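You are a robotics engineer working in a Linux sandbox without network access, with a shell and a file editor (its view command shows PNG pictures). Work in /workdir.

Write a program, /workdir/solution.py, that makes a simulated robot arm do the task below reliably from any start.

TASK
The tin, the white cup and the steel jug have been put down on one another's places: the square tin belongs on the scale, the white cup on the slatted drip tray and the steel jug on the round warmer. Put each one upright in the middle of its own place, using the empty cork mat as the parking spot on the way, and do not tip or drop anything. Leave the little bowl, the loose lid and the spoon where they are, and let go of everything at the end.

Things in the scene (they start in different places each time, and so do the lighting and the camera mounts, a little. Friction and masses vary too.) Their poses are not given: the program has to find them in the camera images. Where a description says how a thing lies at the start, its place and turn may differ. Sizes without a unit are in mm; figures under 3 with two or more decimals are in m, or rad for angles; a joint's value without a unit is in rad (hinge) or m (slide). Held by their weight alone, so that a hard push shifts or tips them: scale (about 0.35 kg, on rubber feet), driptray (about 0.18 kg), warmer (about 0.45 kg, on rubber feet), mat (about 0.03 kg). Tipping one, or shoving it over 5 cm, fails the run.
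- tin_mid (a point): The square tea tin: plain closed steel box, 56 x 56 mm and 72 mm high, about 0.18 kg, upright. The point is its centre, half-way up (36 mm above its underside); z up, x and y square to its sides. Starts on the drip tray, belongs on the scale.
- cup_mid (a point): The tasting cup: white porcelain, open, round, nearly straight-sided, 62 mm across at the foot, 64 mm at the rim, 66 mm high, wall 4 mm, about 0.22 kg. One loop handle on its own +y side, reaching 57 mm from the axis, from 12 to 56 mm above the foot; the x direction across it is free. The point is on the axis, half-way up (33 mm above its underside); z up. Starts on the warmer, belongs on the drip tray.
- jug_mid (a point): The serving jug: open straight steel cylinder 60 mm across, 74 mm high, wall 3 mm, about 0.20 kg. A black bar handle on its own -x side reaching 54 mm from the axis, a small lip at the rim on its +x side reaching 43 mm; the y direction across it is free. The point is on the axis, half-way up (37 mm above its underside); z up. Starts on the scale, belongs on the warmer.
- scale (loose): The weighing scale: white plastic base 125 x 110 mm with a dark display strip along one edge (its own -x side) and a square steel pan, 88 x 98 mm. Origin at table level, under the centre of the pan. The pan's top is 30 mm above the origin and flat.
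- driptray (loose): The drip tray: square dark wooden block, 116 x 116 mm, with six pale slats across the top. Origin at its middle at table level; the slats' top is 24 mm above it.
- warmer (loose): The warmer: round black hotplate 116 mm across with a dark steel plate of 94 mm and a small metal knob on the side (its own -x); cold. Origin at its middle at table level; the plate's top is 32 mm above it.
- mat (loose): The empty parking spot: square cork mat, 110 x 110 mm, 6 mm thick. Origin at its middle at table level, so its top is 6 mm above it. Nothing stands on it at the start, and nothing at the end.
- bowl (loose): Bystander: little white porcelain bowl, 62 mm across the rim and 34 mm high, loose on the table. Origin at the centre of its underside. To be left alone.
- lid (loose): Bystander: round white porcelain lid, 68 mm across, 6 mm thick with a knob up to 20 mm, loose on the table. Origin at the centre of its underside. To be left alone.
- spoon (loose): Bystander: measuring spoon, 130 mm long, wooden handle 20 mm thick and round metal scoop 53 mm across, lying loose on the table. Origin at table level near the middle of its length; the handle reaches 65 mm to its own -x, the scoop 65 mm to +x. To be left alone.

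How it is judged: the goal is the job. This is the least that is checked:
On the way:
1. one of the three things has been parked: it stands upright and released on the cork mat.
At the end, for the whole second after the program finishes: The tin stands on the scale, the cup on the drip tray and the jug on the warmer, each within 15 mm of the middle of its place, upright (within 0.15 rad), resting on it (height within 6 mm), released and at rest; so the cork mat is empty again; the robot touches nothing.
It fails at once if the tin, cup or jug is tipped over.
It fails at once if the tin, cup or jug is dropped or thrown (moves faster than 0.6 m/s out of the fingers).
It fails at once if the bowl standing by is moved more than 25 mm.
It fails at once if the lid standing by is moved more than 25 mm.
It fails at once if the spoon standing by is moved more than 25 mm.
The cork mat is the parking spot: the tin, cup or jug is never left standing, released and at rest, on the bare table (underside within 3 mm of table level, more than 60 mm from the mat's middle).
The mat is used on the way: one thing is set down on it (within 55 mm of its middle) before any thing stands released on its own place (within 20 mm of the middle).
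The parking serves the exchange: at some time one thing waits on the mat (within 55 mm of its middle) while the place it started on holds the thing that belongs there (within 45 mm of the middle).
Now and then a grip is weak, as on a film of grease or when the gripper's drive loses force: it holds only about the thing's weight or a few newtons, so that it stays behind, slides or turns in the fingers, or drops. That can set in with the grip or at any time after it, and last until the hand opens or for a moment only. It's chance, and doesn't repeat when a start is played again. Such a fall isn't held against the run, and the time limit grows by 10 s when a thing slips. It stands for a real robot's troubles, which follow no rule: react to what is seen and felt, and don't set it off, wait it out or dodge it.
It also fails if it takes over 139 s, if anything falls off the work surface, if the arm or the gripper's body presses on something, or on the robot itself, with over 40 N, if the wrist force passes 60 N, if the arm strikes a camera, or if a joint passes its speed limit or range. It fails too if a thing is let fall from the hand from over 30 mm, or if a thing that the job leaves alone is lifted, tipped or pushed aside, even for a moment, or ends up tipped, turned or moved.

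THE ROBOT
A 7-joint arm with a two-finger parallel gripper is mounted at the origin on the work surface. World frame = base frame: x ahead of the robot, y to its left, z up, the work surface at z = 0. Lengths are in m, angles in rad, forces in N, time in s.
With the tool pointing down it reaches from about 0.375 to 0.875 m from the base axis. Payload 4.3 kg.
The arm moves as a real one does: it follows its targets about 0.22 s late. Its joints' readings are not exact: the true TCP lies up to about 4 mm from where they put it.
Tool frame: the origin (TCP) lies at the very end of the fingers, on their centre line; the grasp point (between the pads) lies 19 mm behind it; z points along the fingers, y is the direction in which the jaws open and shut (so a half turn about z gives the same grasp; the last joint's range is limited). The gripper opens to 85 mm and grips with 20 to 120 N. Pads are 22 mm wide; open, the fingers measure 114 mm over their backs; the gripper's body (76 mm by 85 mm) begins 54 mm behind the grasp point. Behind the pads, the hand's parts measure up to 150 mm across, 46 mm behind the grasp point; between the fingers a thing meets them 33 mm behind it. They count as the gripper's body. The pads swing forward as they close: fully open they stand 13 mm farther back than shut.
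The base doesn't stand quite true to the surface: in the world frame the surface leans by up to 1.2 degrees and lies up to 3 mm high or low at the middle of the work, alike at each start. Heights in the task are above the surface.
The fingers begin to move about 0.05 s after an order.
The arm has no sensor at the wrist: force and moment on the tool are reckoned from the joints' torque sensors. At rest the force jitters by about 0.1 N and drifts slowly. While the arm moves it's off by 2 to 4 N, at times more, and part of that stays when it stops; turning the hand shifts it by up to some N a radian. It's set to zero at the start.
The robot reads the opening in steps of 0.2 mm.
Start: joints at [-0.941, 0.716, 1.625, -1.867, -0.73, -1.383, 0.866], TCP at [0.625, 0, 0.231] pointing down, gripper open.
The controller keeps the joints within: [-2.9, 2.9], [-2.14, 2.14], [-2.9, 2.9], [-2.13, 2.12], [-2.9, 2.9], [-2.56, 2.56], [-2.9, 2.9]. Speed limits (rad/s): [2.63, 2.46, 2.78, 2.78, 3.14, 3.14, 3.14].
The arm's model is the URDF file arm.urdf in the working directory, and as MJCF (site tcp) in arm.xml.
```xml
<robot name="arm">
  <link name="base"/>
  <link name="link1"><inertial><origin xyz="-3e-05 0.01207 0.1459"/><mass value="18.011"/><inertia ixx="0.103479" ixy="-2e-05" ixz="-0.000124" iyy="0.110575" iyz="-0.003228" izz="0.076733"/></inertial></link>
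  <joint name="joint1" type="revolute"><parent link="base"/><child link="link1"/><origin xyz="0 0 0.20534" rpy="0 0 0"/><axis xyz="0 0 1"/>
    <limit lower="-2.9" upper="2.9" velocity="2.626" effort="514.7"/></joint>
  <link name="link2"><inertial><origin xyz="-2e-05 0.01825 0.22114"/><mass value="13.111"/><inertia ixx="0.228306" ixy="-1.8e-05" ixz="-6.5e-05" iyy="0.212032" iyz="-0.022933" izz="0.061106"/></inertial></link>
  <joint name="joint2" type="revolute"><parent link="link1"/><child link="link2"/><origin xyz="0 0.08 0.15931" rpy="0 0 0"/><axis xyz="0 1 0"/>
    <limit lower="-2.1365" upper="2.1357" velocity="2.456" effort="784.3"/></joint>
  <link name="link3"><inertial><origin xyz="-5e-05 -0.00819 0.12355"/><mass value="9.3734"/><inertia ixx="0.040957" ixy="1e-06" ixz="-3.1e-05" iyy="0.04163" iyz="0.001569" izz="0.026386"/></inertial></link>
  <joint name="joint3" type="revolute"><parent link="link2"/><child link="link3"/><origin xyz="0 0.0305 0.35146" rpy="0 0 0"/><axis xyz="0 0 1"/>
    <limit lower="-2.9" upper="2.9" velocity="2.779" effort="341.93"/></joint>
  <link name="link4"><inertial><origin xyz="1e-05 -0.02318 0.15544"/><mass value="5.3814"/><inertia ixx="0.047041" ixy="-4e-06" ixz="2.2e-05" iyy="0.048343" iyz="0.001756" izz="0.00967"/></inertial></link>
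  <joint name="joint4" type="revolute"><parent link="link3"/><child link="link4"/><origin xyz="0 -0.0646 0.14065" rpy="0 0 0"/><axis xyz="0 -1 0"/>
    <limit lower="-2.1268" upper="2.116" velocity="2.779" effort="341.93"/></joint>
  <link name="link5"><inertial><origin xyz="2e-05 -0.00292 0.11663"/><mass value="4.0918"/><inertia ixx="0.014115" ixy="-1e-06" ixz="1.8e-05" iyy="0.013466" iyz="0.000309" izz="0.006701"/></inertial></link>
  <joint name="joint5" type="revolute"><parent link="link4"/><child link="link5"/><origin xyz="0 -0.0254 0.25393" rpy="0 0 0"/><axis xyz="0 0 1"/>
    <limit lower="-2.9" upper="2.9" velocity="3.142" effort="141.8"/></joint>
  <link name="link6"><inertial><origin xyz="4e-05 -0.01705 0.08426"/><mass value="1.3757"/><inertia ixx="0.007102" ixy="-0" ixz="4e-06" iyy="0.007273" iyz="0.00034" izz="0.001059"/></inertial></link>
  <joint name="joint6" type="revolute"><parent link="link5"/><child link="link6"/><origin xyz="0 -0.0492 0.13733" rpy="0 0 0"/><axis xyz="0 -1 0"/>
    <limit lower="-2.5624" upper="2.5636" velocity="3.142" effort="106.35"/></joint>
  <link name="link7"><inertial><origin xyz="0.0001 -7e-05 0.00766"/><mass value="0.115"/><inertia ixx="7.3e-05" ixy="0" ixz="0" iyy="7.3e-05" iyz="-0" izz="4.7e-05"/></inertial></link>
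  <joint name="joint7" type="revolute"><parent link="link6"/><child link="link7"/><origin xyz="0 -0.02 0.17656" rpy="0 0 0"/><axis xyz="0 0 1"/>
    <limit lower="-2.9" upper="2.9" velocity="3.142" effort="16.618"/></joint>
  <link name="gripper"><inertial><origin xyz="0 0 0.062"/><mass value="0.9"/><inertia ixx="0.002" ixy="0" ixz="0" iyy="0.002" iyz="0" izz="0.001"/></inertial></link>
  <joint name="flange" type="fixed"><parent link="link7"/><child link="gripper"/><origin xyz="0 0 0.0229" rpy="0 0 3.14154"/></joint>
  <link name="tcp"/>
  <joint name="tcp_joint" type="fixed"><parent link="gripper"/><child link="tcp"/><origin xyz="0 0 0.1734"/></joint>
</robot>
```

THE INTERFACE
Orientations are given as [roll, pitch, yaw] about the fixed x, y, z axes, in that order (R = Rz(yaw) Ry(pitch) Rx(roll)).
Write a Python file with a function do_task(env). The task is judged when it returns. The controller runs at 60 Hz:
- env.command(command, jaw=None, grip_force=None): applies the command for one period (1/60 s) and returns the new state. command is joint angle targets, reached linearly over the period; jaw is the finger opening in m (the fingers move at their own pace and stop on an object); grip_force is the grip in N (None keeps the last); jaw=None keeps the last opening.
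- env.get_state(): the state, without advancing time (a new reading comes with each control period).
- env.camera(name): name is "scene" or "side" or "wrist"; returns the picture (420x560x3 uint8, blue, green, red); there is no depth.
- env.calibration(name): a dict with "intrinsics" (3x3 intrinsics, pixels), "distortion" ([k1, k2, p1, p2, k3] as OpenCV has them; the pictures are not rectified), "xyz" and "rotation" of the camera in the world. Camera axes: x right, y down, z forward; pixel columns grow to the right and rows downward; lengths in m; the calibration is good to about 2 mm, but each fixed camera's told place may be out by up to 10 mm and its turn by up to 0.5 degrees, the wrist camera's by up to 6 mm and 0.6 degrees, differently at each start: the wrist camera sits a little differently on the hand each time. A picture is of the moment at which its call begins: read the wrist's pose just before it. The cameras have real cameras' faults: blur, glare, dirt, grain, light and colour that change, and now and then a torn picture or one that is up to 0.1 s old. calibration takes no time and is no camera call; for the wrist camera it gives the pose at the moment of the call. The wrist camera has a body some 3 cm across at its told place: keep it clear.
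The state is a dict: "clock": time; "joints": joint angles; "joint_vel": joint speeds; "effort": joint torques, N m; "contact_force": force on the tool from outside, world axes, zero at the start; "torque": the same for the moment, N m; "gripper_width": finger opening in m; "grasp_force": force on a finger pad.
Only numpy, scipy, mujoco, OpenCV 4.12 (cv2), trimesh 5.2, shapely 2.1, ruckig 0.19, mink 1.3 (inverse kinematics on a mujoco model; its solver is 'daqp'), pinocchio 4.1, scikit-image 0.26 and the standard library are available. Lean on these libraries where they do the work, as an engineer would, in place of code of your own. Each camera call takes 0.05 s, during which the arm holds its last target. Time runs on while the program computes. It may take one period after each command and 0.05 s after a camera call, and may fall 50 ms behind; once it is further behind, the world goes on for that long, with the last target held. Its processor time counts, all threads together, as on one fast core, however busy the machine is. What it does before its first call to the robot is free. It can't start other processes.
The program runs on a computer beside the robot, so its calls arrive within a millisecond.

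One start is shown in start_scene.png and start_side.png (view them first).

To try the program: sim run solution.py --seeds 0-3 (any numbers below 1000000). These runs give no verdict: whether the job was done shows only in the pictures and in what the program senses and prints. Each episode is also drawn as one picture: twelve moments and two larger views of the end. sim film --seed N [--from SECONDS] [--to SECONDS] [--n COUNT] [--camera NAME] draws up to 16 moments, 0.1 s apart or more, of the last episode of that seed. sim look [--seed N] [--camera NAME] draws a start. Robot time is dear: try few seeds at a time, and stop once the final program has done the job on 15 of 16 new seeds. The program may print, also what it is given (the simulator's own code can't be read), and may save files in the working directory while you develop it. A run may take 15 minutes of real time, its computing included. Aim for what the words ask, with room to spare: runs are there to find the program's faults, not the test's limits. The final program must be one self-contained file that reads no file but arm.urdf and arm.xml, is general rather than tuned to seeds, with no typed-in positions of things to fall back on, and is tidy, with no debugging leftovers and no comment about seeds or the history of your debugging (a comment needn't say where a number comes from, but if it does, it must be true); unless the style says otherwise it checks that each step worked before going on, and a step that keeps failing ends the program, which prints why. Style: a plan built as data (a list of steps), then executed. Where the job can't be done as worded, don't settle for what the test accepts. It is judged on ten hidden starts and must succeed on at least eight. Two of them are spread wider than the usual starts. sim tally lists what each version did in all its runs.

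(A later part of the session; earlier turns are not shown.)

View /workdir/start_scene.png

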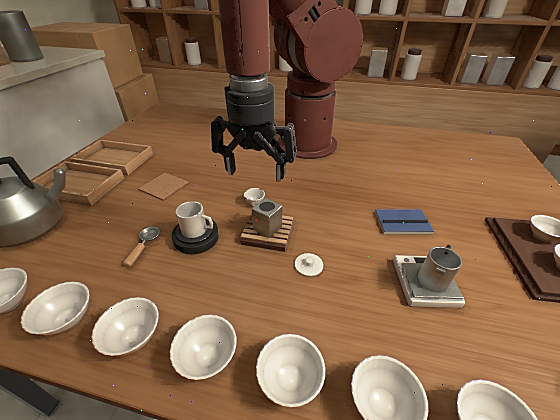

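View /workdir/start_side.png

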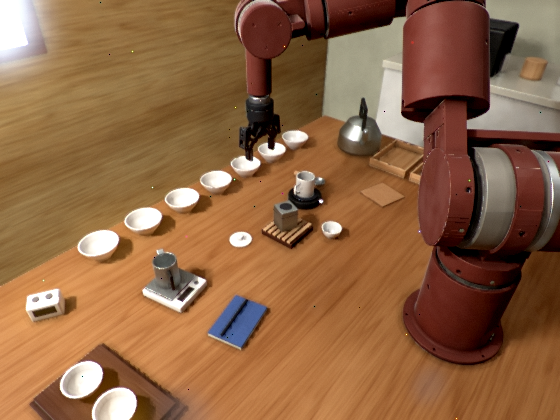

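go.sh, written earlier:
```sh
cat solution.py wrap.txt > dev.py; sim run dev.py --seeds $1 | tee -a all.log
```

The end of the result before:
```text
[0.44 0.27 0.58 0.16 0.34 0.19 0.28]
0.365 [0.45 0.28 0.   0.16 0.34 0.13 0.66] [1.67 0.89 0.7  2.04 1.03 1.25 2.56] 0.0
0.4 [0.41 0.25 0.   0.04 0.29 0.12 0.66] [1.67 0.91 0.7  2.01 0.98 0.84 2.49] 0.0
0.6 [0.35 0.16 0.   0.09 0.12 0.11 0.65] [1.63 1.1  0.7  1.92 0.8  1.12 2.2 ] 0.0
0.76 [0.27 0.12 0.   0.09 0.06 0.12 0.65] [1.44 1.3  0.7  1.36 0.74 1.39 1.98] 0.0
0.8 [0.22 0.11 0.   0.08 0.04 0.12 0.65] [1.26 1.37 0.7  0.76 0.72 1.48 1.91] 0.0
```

```bash
cd /workdir; sim run solution.py --seeds 100-107 | tee f1.log | cut -c1-140
```

```text
seed 100: ran (98.93 s, 4.07 s of it while the program computed)
  peaks (forces smoothed over 0.04 s; joint_speed as a share of its limit): {'wrist_N': 34.25, 'joint_speed': 0.67}
  printed:
      10.4 s  the scale is at (0.621, 0.319), match 0.51
      10.4 s  the warmer is at (0.456, -0.390), match 0.45
      10.4 s  the driptray is at (0.648, -0.072), match 0.35
      10.4 s  the mat is at (0.413, 0.137), match 0.32
      18.5 s  calibrated to 0.10 px
      36.0 s  the tin stands on the mat, 1.9 mm from its middle
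      55.2 s  the cup stands on the driptray, 0.9 mm from its middle
      76.2 s  the jug stands on the warmer, 1.3 mm from its middle
      96.2 s  the tin stands on the scale, 0.9 mm from its middle
      97.6 s  done
seed 101: ran (96.87 s, 3.24 s of it while the program computed)
  peaks (forces smoothed over 0.04 s; joint_speed as a share of its limit): {'wrist_N': 19.18, 'joint_speed': 0.64}
  printed:
      10.4 s  the scale is at (0.586, 0.348), match 0.53
      10.4 s  the warmer is at (0.686, -0.162), match 0.51
      10.4 s  the driptray is at (0.524, 0.113), match 0.37
      10.4 s  the mat is at (0.540, -0.189), match 0.25
      18.2 s  calibrated to 0.15 px
      36.6 s  the tin stands on the mat, 1.1 mm from its middle
      55.6 s  the cup stands on the driptray, 0.7 mm from its middle
      75.2 s  the jug stands on the warmer, 0.8 mm from its middle
      94.2 s  the tin stands on the scale, 1.8 mm from its middle
      95.6 s  done
seed 102: ran (98.02 s, 3.48 s of it while the program computed)
  peaks (forces smoothed over 0.04 s; joint_speed as a share of its limit): {'wrist_N': 18.57, 'joint_speed': 0.64}
  printed:
      10.4 s  the warmer is at (0.478, -0.181), match 0.49
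      10.4 s  the scale is at (0.686, -0.129), match 0.45
      10.4 s  the mat is at (0.601, 0.381), match 0.29
      10.4 s  the driptray is at (0.546, 0.132), match 0.25
      18.3 s  calibrated to 0.11 px
      36.0 s  the tin stands on the mat, 0.3 mm from its middle
      55.5 s  the cup stands on the driptray, 1.0 mm from its middle
      75.0 s  the jug stands on the warmer, 1.2 mm from its middle
      95.3 s  the tin stands on the scale, 0.9 mm from its middle
      96.7 s  done
seed 103: ran (98.15 s, 3.4 s of it while the program computed)
  peaks (forces smoothed over 0.04 s; joint_speed as a share of its limit): {'wrist_N': 20.15, 'joint_speed': 0.67}
  printed:
      10.4 s  the scale is at (0.386, -0.197), match 0.51
      10.4 s  the warmer is at (0.412, 0.149), match 0.48
      10.4 s  the driptray is at (0.507, -0.046), match 0.33
      10.4 s  the mat is at (0.600, 0.202), match 0.32
      17.9 s  calibrated to 0.14 px
      35.8 s  the tin stands on the mat, 0.1 mm from its middle
      55.0 s  the cup stands on the driptray, 0.7 mm from its middle
      76.2 s  the jug stands on the warmer, 1.4 mm from its middle
      95.4 s  the tin stands on the scale, 1.3 mm from its middle
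      96.8 s  done
seed 104: ran (98.96 s, 3.29 s of it while the program computed)
  peaks (forces smoothed over 0.04 s; joint_speed as a share of its limit): {'wrist_N': 17.8, 'joint_speed': 0.64}
  printed:
      10.4 s  the scale is at (0.661, 0.004), match 0.53
      10.4 s  the warmer is at (0.433, 0.082), match 0.50
      10.4 s  the mat is at (0.598, -0.348), match 0.34
      10.4 s  the driptray is at (0.594, 0.264), match 0.30
      18.5 s  calibrated to 0.13 px
      39.0 s  the tin stands on the mat, 2.3 mm from its middle
      58.0 s  the cup stands on the driptray, 1.0 mm from its middle
      76.9 s  the jug stands on the warmer, 0.6 mm from its middle
      96.2 s  the tin stands on the scale, 2.0 mm from its middle
      97.7 s  done
seed 105: ran (95.25 s, 4.18 s of it while the program computed)
  peaks (forces smoothed over 0.04 s; joint_speed as a share of its limit): {'wrist_N': 23.17, 'joint_speed': 0.64}
  printed:
      10.4 s  the warmer is at (0.473, 0.144), match 0.50
      10.4 s  the scale is at (0.650, 0.214), match 0.49
      10.4 s  the driptray is at (0.505, -0.272), match 0.34
      10.4 s  the mat is at (0.484, -0.022), match 0.31
      18.2 s  calibrated to 0.18 px
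      35.8 s  the tin stands on the mat, 0.5 mm from its middle
      55.7 s  the cup stands on the driptray, 0.4 mm from its middle
      74.3 s  the jug stands on the warmer, 0.3 mm from its middle
      92.5 s  the tin stands on the scale, 0.9 mm from its middle
      94.0 s  done
seed 106: ran (97.02 s, 3.62 s of it while the program computed)
  peaks (forces smoothed over 0.04 s; joint_speed as a share of its limit): {'wrist_N': 19.91, 'joint_speed': 0.64}
  printed:
      10.4 s  the scale is at (0.571, -0.025), match 0.52
      10.4 s  the warmer is at (0.404, 0.151), match 0.48
      10.4 s  the driptray is at (0.601, 0.282), match 0.38
      10.4 s  the mat is at (0.521, -0.204), match 0.31
      18.7 s  calibrated to 0.14 px
      38.5 s  the tin stands on the mat, 1.4 mm from its middle
      57.5 s  the cup stands on the driptray, 0.1 mm from its middle
      76.4 s  the jug stands on the warmer, 1.5 mm from its middle
      94.3 s  the tin stands on the scale, 0.9 mm from its middle
      95.7 s  done
seed 107: ran (95.19 s, 3.62 s of it while the program computed)
  peaks (forces smoothed over 0.04 s; joint_speed as a share of its limit): {'wrist_N': 25.86, 'joint_speed': 0.66}
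  printed:
      10.4 s  the warmer is at (0.546, -0.185), match 0.51
      10.4 s  the scale is at (0.630, 0.220), match 0.49
      10.4 s  the mat is at (0.434, 0.101), match 0.31
      10.4 s  the driptray is at (0.429, -0.306), match 0.30
      17.7 s  calibrated to 0.12 px
      36.0 s  the tin stands on the mat, 1.7 mm from its middle
      53.6 s  the cup stands on the driptray, 0.8 mm from its middle
      74.6 s  the jug stands on the warmer, 0.5 mm from its middle
      92.5 s  the tin stands on the scale, 1.4 mm from its middle
      93.9 s  done
seed 100 drawn, picture: /workdir/pics/film_42_100.png
seed 101 drawn, picture: /workdir/pics/film_42_101.png
seed 102 drawn, picture: /workdir/pics/film_42_102.png
seed 103 drawn, picture: /workdir/pics/film_42_103.png
seed 104 drawn, picture: /workdir/pics/film_42_104.png
seed 105 drawn, picture: /workdir/pics/film_42_105.png
seed 106 drawn, picture: /workdir/pics/film_42_106.png
seed 107 drawn, picture: /workdir/pics/film_42_107.png
8 run
```

```bash
cd /workdir; sim run solution.py --seeds 108-115 | tee f2.log | grep -v "is at\|drawn" | cut -c1-140; python - <<'E'
import cv2,glob,numpy as np
for k,r in enumerate((range(100,108),range(108,116))):
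    im=[]
    for s in r:
        a=cv2.imread(glob.glob(f'pics/film_*_{s}.png')[0]);b=a[675:].copy();cv2.putText(b,str(s),(560,30),0,1,(0,255,255),2);im.append(cv2.resize(b,None,fx=.8,fy=.8,interpolation=cv2.INTER_AREA))
    cv2.imwrite(f'end{k}.png',np.vstack([np.hstack(im[i:i+2]) for i in (0,2,4,6)]))
E
```

View /workdir/end0.png

View /workdir/end1.png

```text
seed 108: ran (110.71 s, 4.59 s of it while the program computed)
  peaks (forces smoothed over 0.04 s; joint_speed as a share of its limit): {'wrist_N': 20.26, 'joint_speed': 0.64}
  printed:
      19.0 s  calibrated to 0.08 px
      37.6 s  the tin stands on the mat, 0.2 mm from its middle
      46.8 s  move cup driptray, attempt 1: the cup is no longer in the fingers
      65.9 s  the cup stands on the driptray, 0.5 mm from its middle
      85.5 s  the jug stands on the warmer, 1.1 mm from its middle
     108.0 s  the tin stands on the scale, 0.1 mm from its middle
     109.4 s  done
seed 109: ran (111.86 s, 3.76 s of it while the program computed)
  peaks (forces smoothed over 0.04 s; joint_speed as a share of its limit): {'wrist_N': 19.43, 'joint_speed': 0.67}
  printed:
      17.7 s  calibrated to 0.13 px
      36.6 s  the tin stands on the mat, 0.8 mm from its middle
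      60.4 s  the cup stands on the driptray, 0.9 mm from its middle
      70.0 s  move jug warmer, attempt 1: the jug is no longer in the fingers
      91.2 s  the jug stands on the warmer, 0.0 mm from its middle
     109.2 s  the tin stands on the scale, 1.0 mm from its middle
     110.6 s  done
seed 110: ran (96.65 s, 3.73 s of it while the program computed)
  peaks (forces smoothed over 0.04 s; joint_speed as a share of its limit): {'wrist_N': 26.5, 'joint_speed': 0.64}
  printed:
      18.3 s  calibrated to 0.14 px
      36.3 s  the tin stands on the mat, 1.1 mm from its middle
      55.5 s  the cup stands on the driptray, 0.8 mm from its middle
      73.4 s  the jug stands on the warmer, 1.0 mm from its middle
      93.9 s  the tin stands on the scale, 0.9 mm from its middle
      95.3 s  done
seed 111: ran (103.66 s, 3.62 s of it while the program computed)
  peaks (forces smoothed over 0.04 s; joint_speed as a share of its limit): {'wrist_N': 21.86, 'joint_speed': 0.64}
  printed:
      18.8 s  calibrated to 0.14 px
      41.8 s  the tin stands on the mat, 1.7 mm from its middle
      62.2 s  the cup stands on the driptray, 1.0 mm from its middle
      80.2 s  the jug stands on the warmer, 1.0 mm from its middle
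     100.9 s  the tin stands on the scale, 1.1 mm from its middle
     102.4 s  done
seed 112: ran (100.47 s, 3.73 s of it while the program computed)
  peaks (forces smoothed over 0.04 s; joint_speed as a share of its limit): {'wrist_N': 19.08, 'joint_speed': 0.64}
  printed:
      18.4 s  calibrated to 0.11 px
      37.2 s  the tin stands on the mat, 1.0 mm from its middle
      59.4 s  the cup stands on the driptray, 0.3 mm from its middle
      78.7 s  the jug stands on the warmer, 0.2 mm from its middle
      97.7 s  the tin stands on the scale, 1.3 mm from its middle
      99.2 s  done
seed 113: ran (114.52 s, 3.69 s of it while the program computed)
  peaks (forces smoothed over 0.04 s; joint_speed as a share of its limit): {'wrist_N': 24.13, 'joint_speed': 0.64}
  printed:
      18.6 s  calibrated to 0.11 px
      27.3 s  move tin mat, attempt 1: the tin is no longer in the fingers
      36.0 s  move tin mat, attempt 2: the tin is no longer in the fingers
      54.8 s  the tin stands on the mat, 0.8 mm from its middle
      73.0 s  the cup stands on the driptray, 0.3 mm from its middle
      93.3 s  the jug stands on the warmer, 1.7 mm from its middle
     111.7 s  the tin stands on the scale, 1.6 mm from its middle
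     113.2 s  done
seed 114: ran (101.69 s, 3.16 s of it while the program computed)
  peaks (forces smoothed over 0.04 s; joint_speed as a share of its limit): {'wrist_N': 20.43, 'joint_speed': 0.64}
  printed:
      17.0 s  calibrated to 0.14 px
      39.5 s  the tin stands on the mat, 1.0 mm from its middle
      60.7 s  the cup stands on the driptray, 0.6 mm from its middle
      79.9 s  the jug stands on the warmer, 0.3 mm from its middle
      98.9 s  the tin stands on the scale, 0.4 mm from its middle
     100.4 s  done
seed 115: ran (100.32 s, 3.98 s of it while the program computed)
  peaks (forces smoothed over 0.04 s; joint_speed as a share of its limit): {'wrist_N': 22.48, 'joint_speed': 0.64}
  printed:
      18.8 s  calibrated to 0.16 px
      38.3 s  the tin stands on the mat, 1.7 mm from its middle
      57.7 s  the cup stands on the driptray, 0.4 mm from its middle
      79.5 s  the jug stands on the warmer, 0.7 mm from its middle
      97.6 s  the tin stands on the scale, 1.3 mm from its middle
      99.0 s  done
8 run
```

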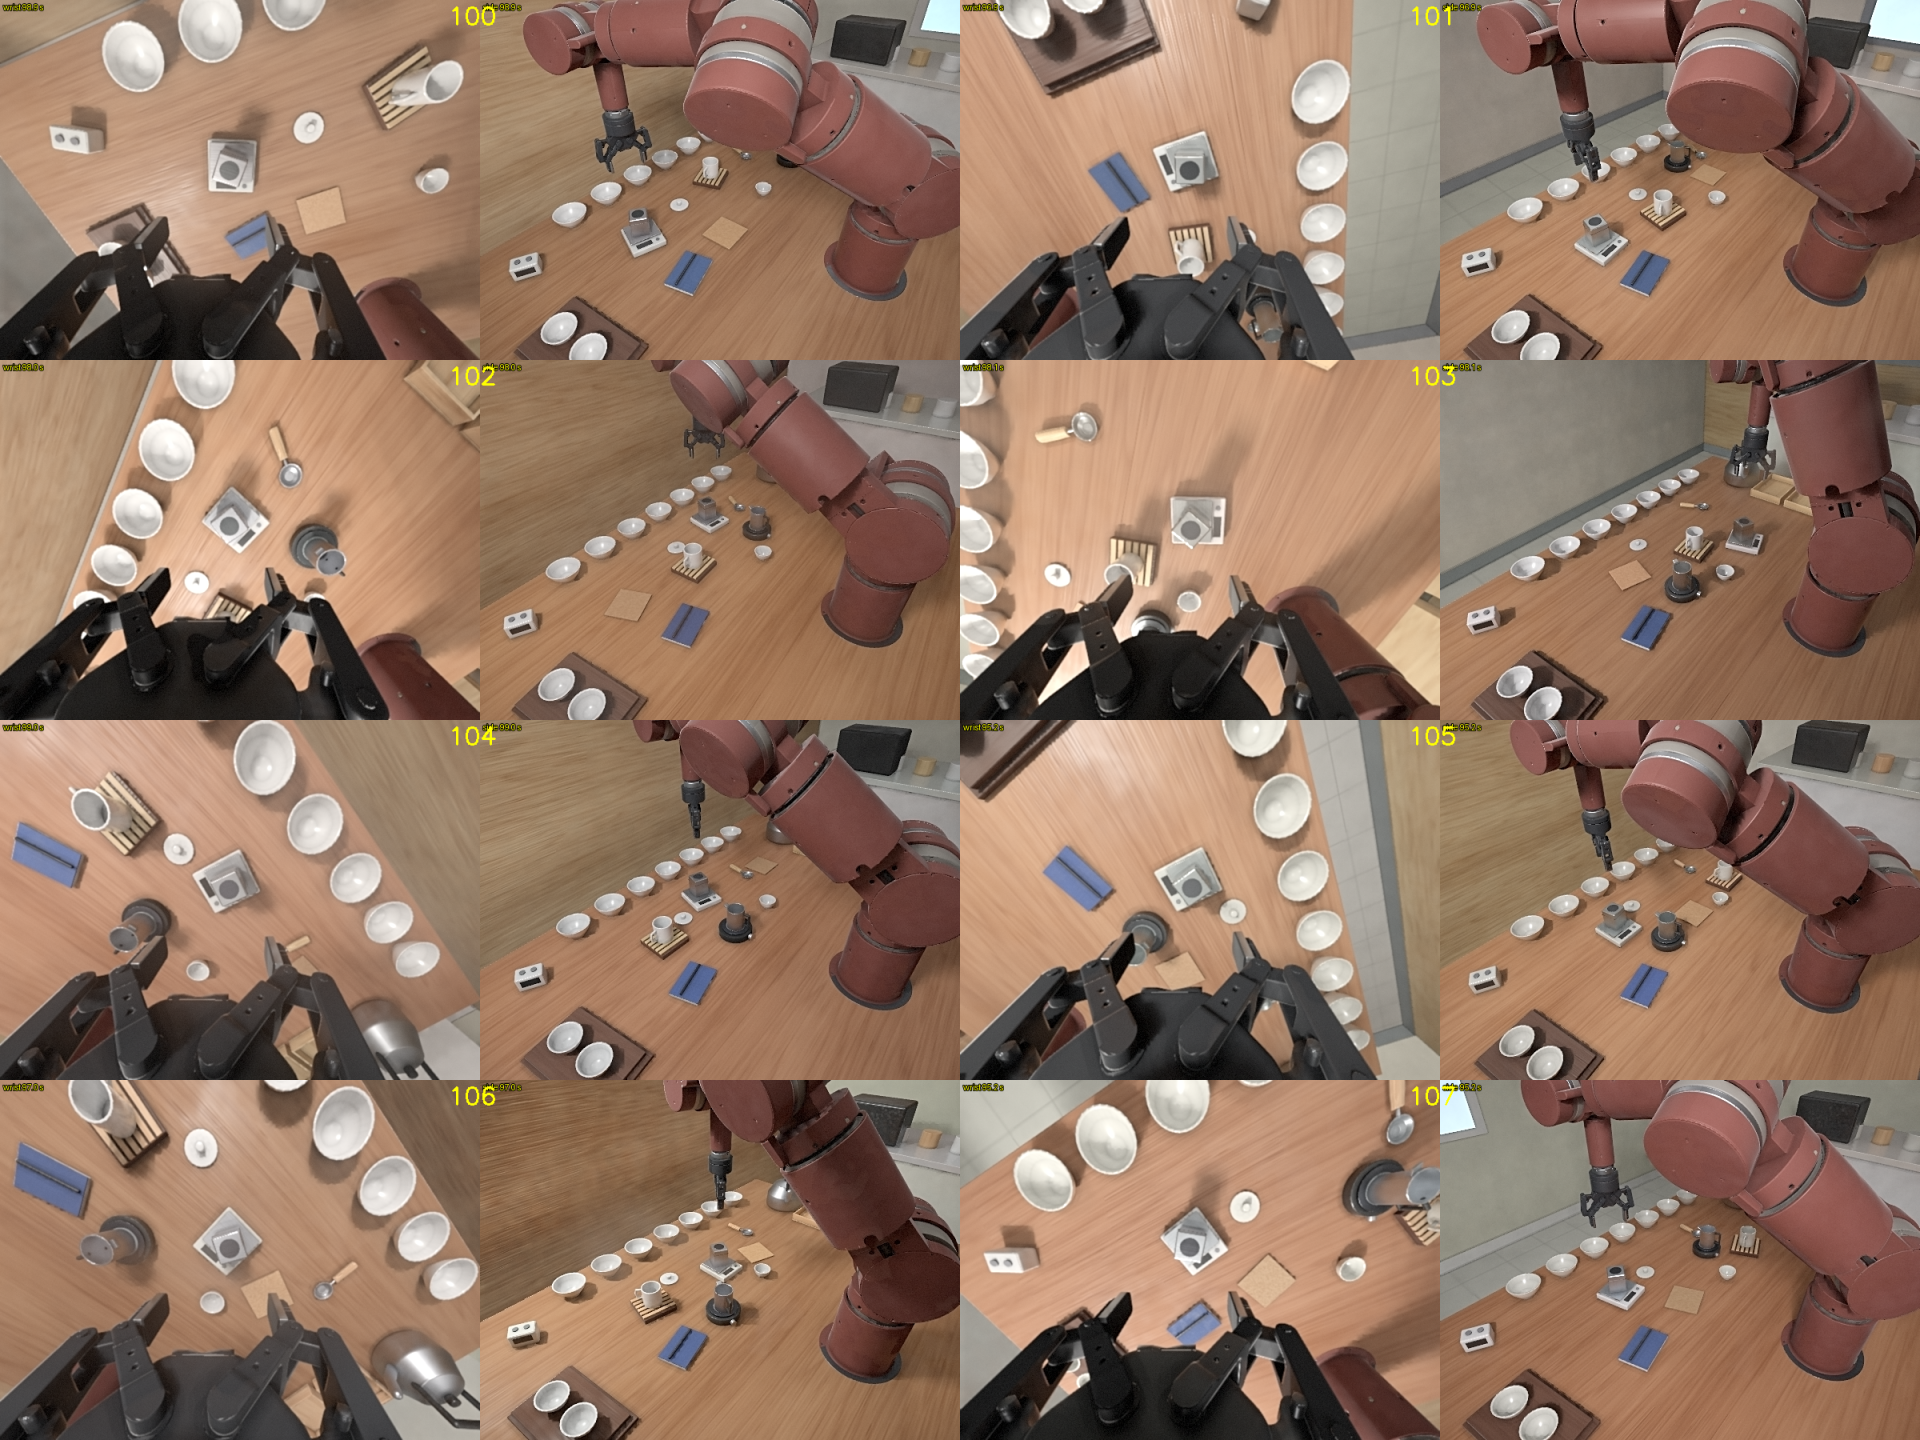

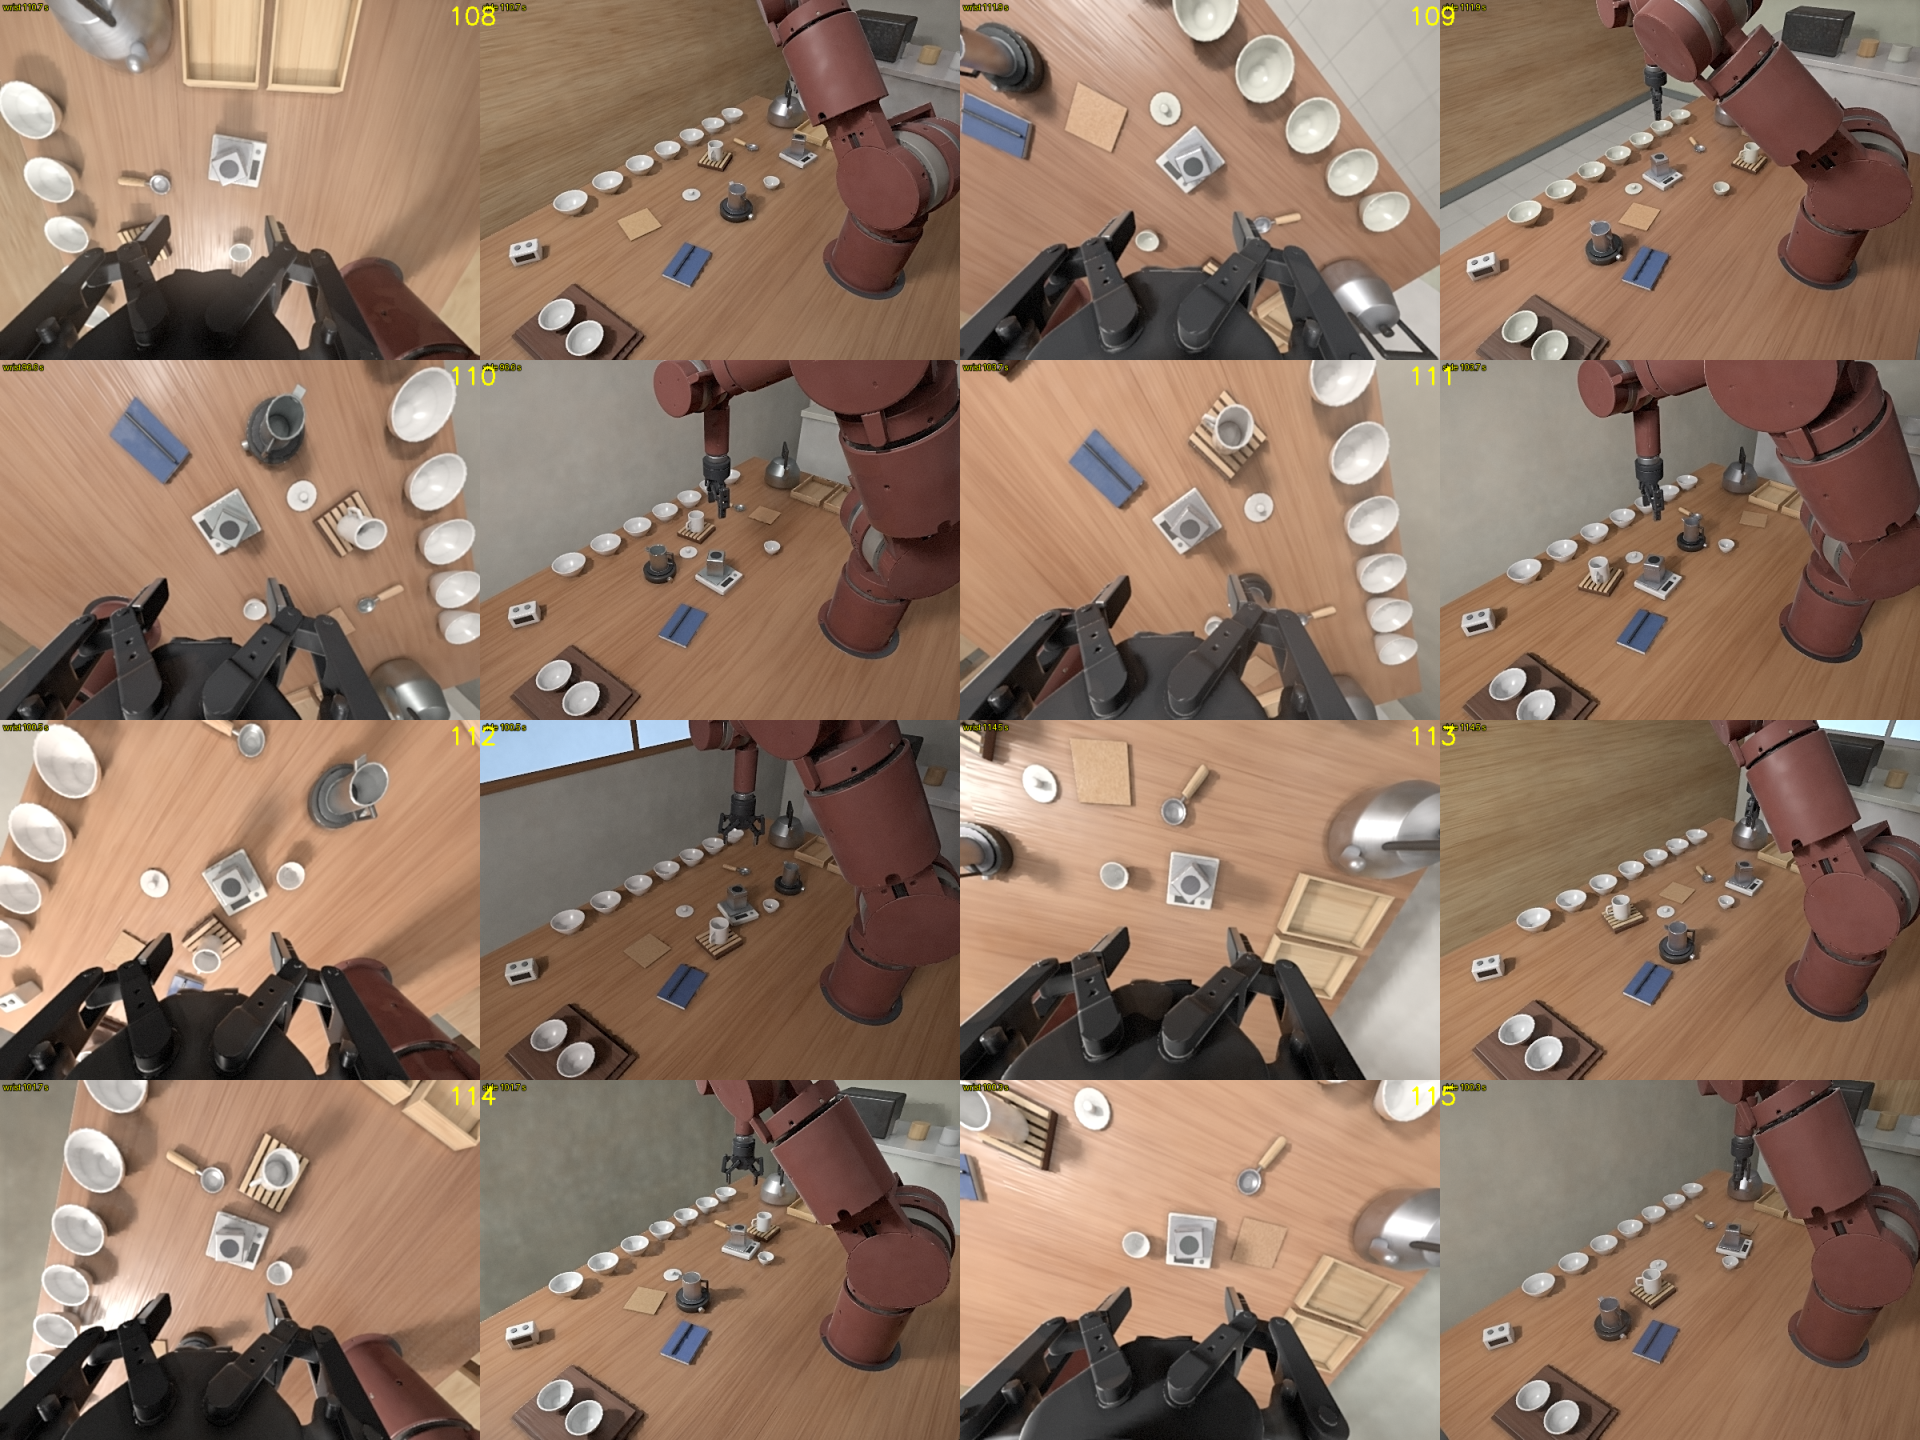

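```bash
cd /workdir; python - <<'E'
import cv2,glob,numpy as np
im=[]
for s in range(100,116):
    a=cv2.imread(glob.glob(f'pics/film_*_{s}.png')[0]);g=lambda x:cv2.cvtColor(x,cv2.COLOR_BGR2GRAY)
    f,l=g(a[70:180,30:270]),g(a[520:630,930:1170]);b=cv2.resize(np.dstack([l,l,f]),None,fx=2,fy=2,interpolation=cv2.INTER_CUBIC);cv2.putText(b,str(s),(5,20),0,.7,(0,255,255),2);im.append(b)
cv2.imwrite('m.png',np.vstack([np.hstack(im[i:i+4]) for i in (0,4,8,12)]))
E
sim tally solution.py | tail -30; mkdir -p dev; mv armlib.py base.py coarse.py det.py p?.py t.py t2.py tr.py ev.py ed.py off.py rp.py sv.py dev.py drop.py *.txt go.sh *.log data runs dev/; ls
```

View /workdir/m.png

```text
version 1, p0.py: 1 runs, on seeds 1; peak wrist force 0 N, highest fall 0 mm, largest shift of a thing to be left alone 0 mm
version 2, p1.py: 8 runs, on seeds 1-8; peak wrist force 1 N, highest fall 0 mm, largest shift of a thing to be left alone 0 mm
version 3, p2.py: 6 runs, on seeds 10-15; peak wrist force 1 N, highest fall 0 mm, largest shift of a thing to be left alone 0 mm
version 4, dev.py: 3 runs, on seeds 20-22; peak wrist force 63 N, highest fall 0 mm, largest shift of a thing to be left alone 0 mm
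version 5, dev.py: 4 runs, on seeds 20-23; peak wrist force 46 N, highest fall 0 mm, largest shift of a thing to be left alone 0 mm
version 6, dev.py: 8 runs, on seeds 30-37; peak wrist force 24 N, highest fall 0 mm, largest shift of a thing to be left alone 0 mm
version 7, drop.py: 4 runs, on seeds 40-43; peak wrist force 22 N, highest fall 62 mm, largest shift of a thing to be left alone 0 mm
version 8, solution.py as it stands: 16 runs, on seeds 100-115; peak wrist force 34 N, highest fall 0 mm, largest shift of a thing to be left alone 0 mm
arm.urdf
arm.xml
dev
end0.png
end1.png
m.png
m0.png
m5.png
m_driptray.png
m_mat.png
m_scale.png
m_warmer.png
pics
solution.py
start_scene.png
start_side.png
```

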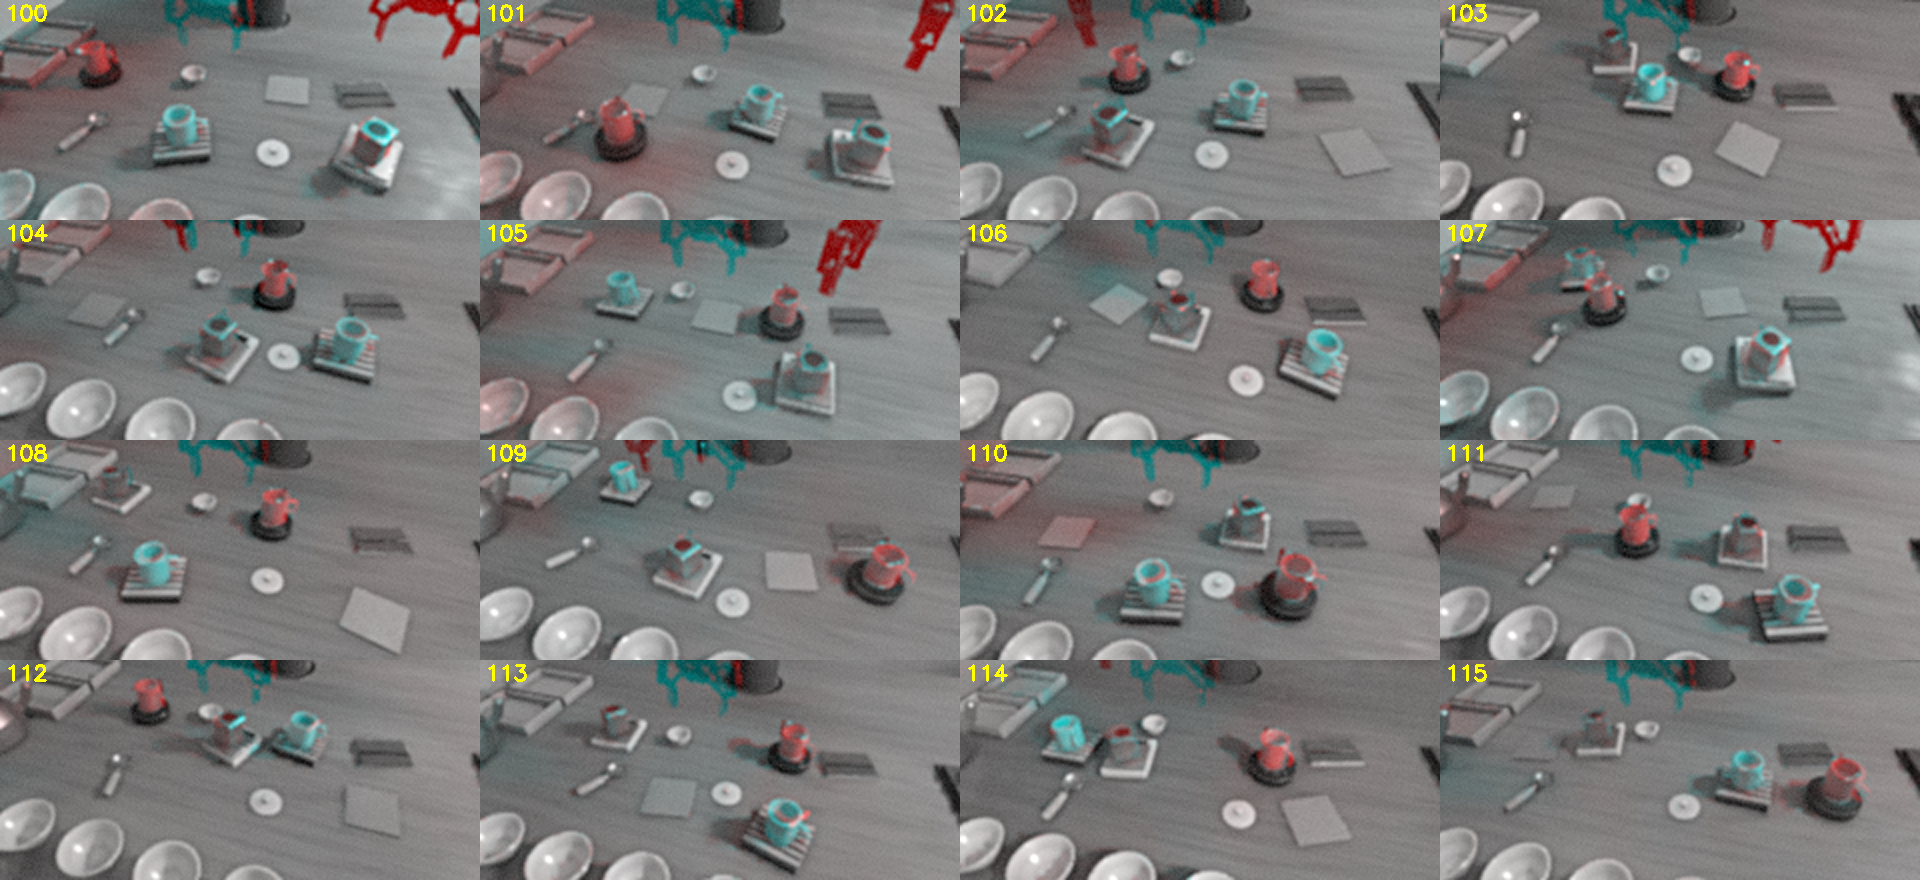

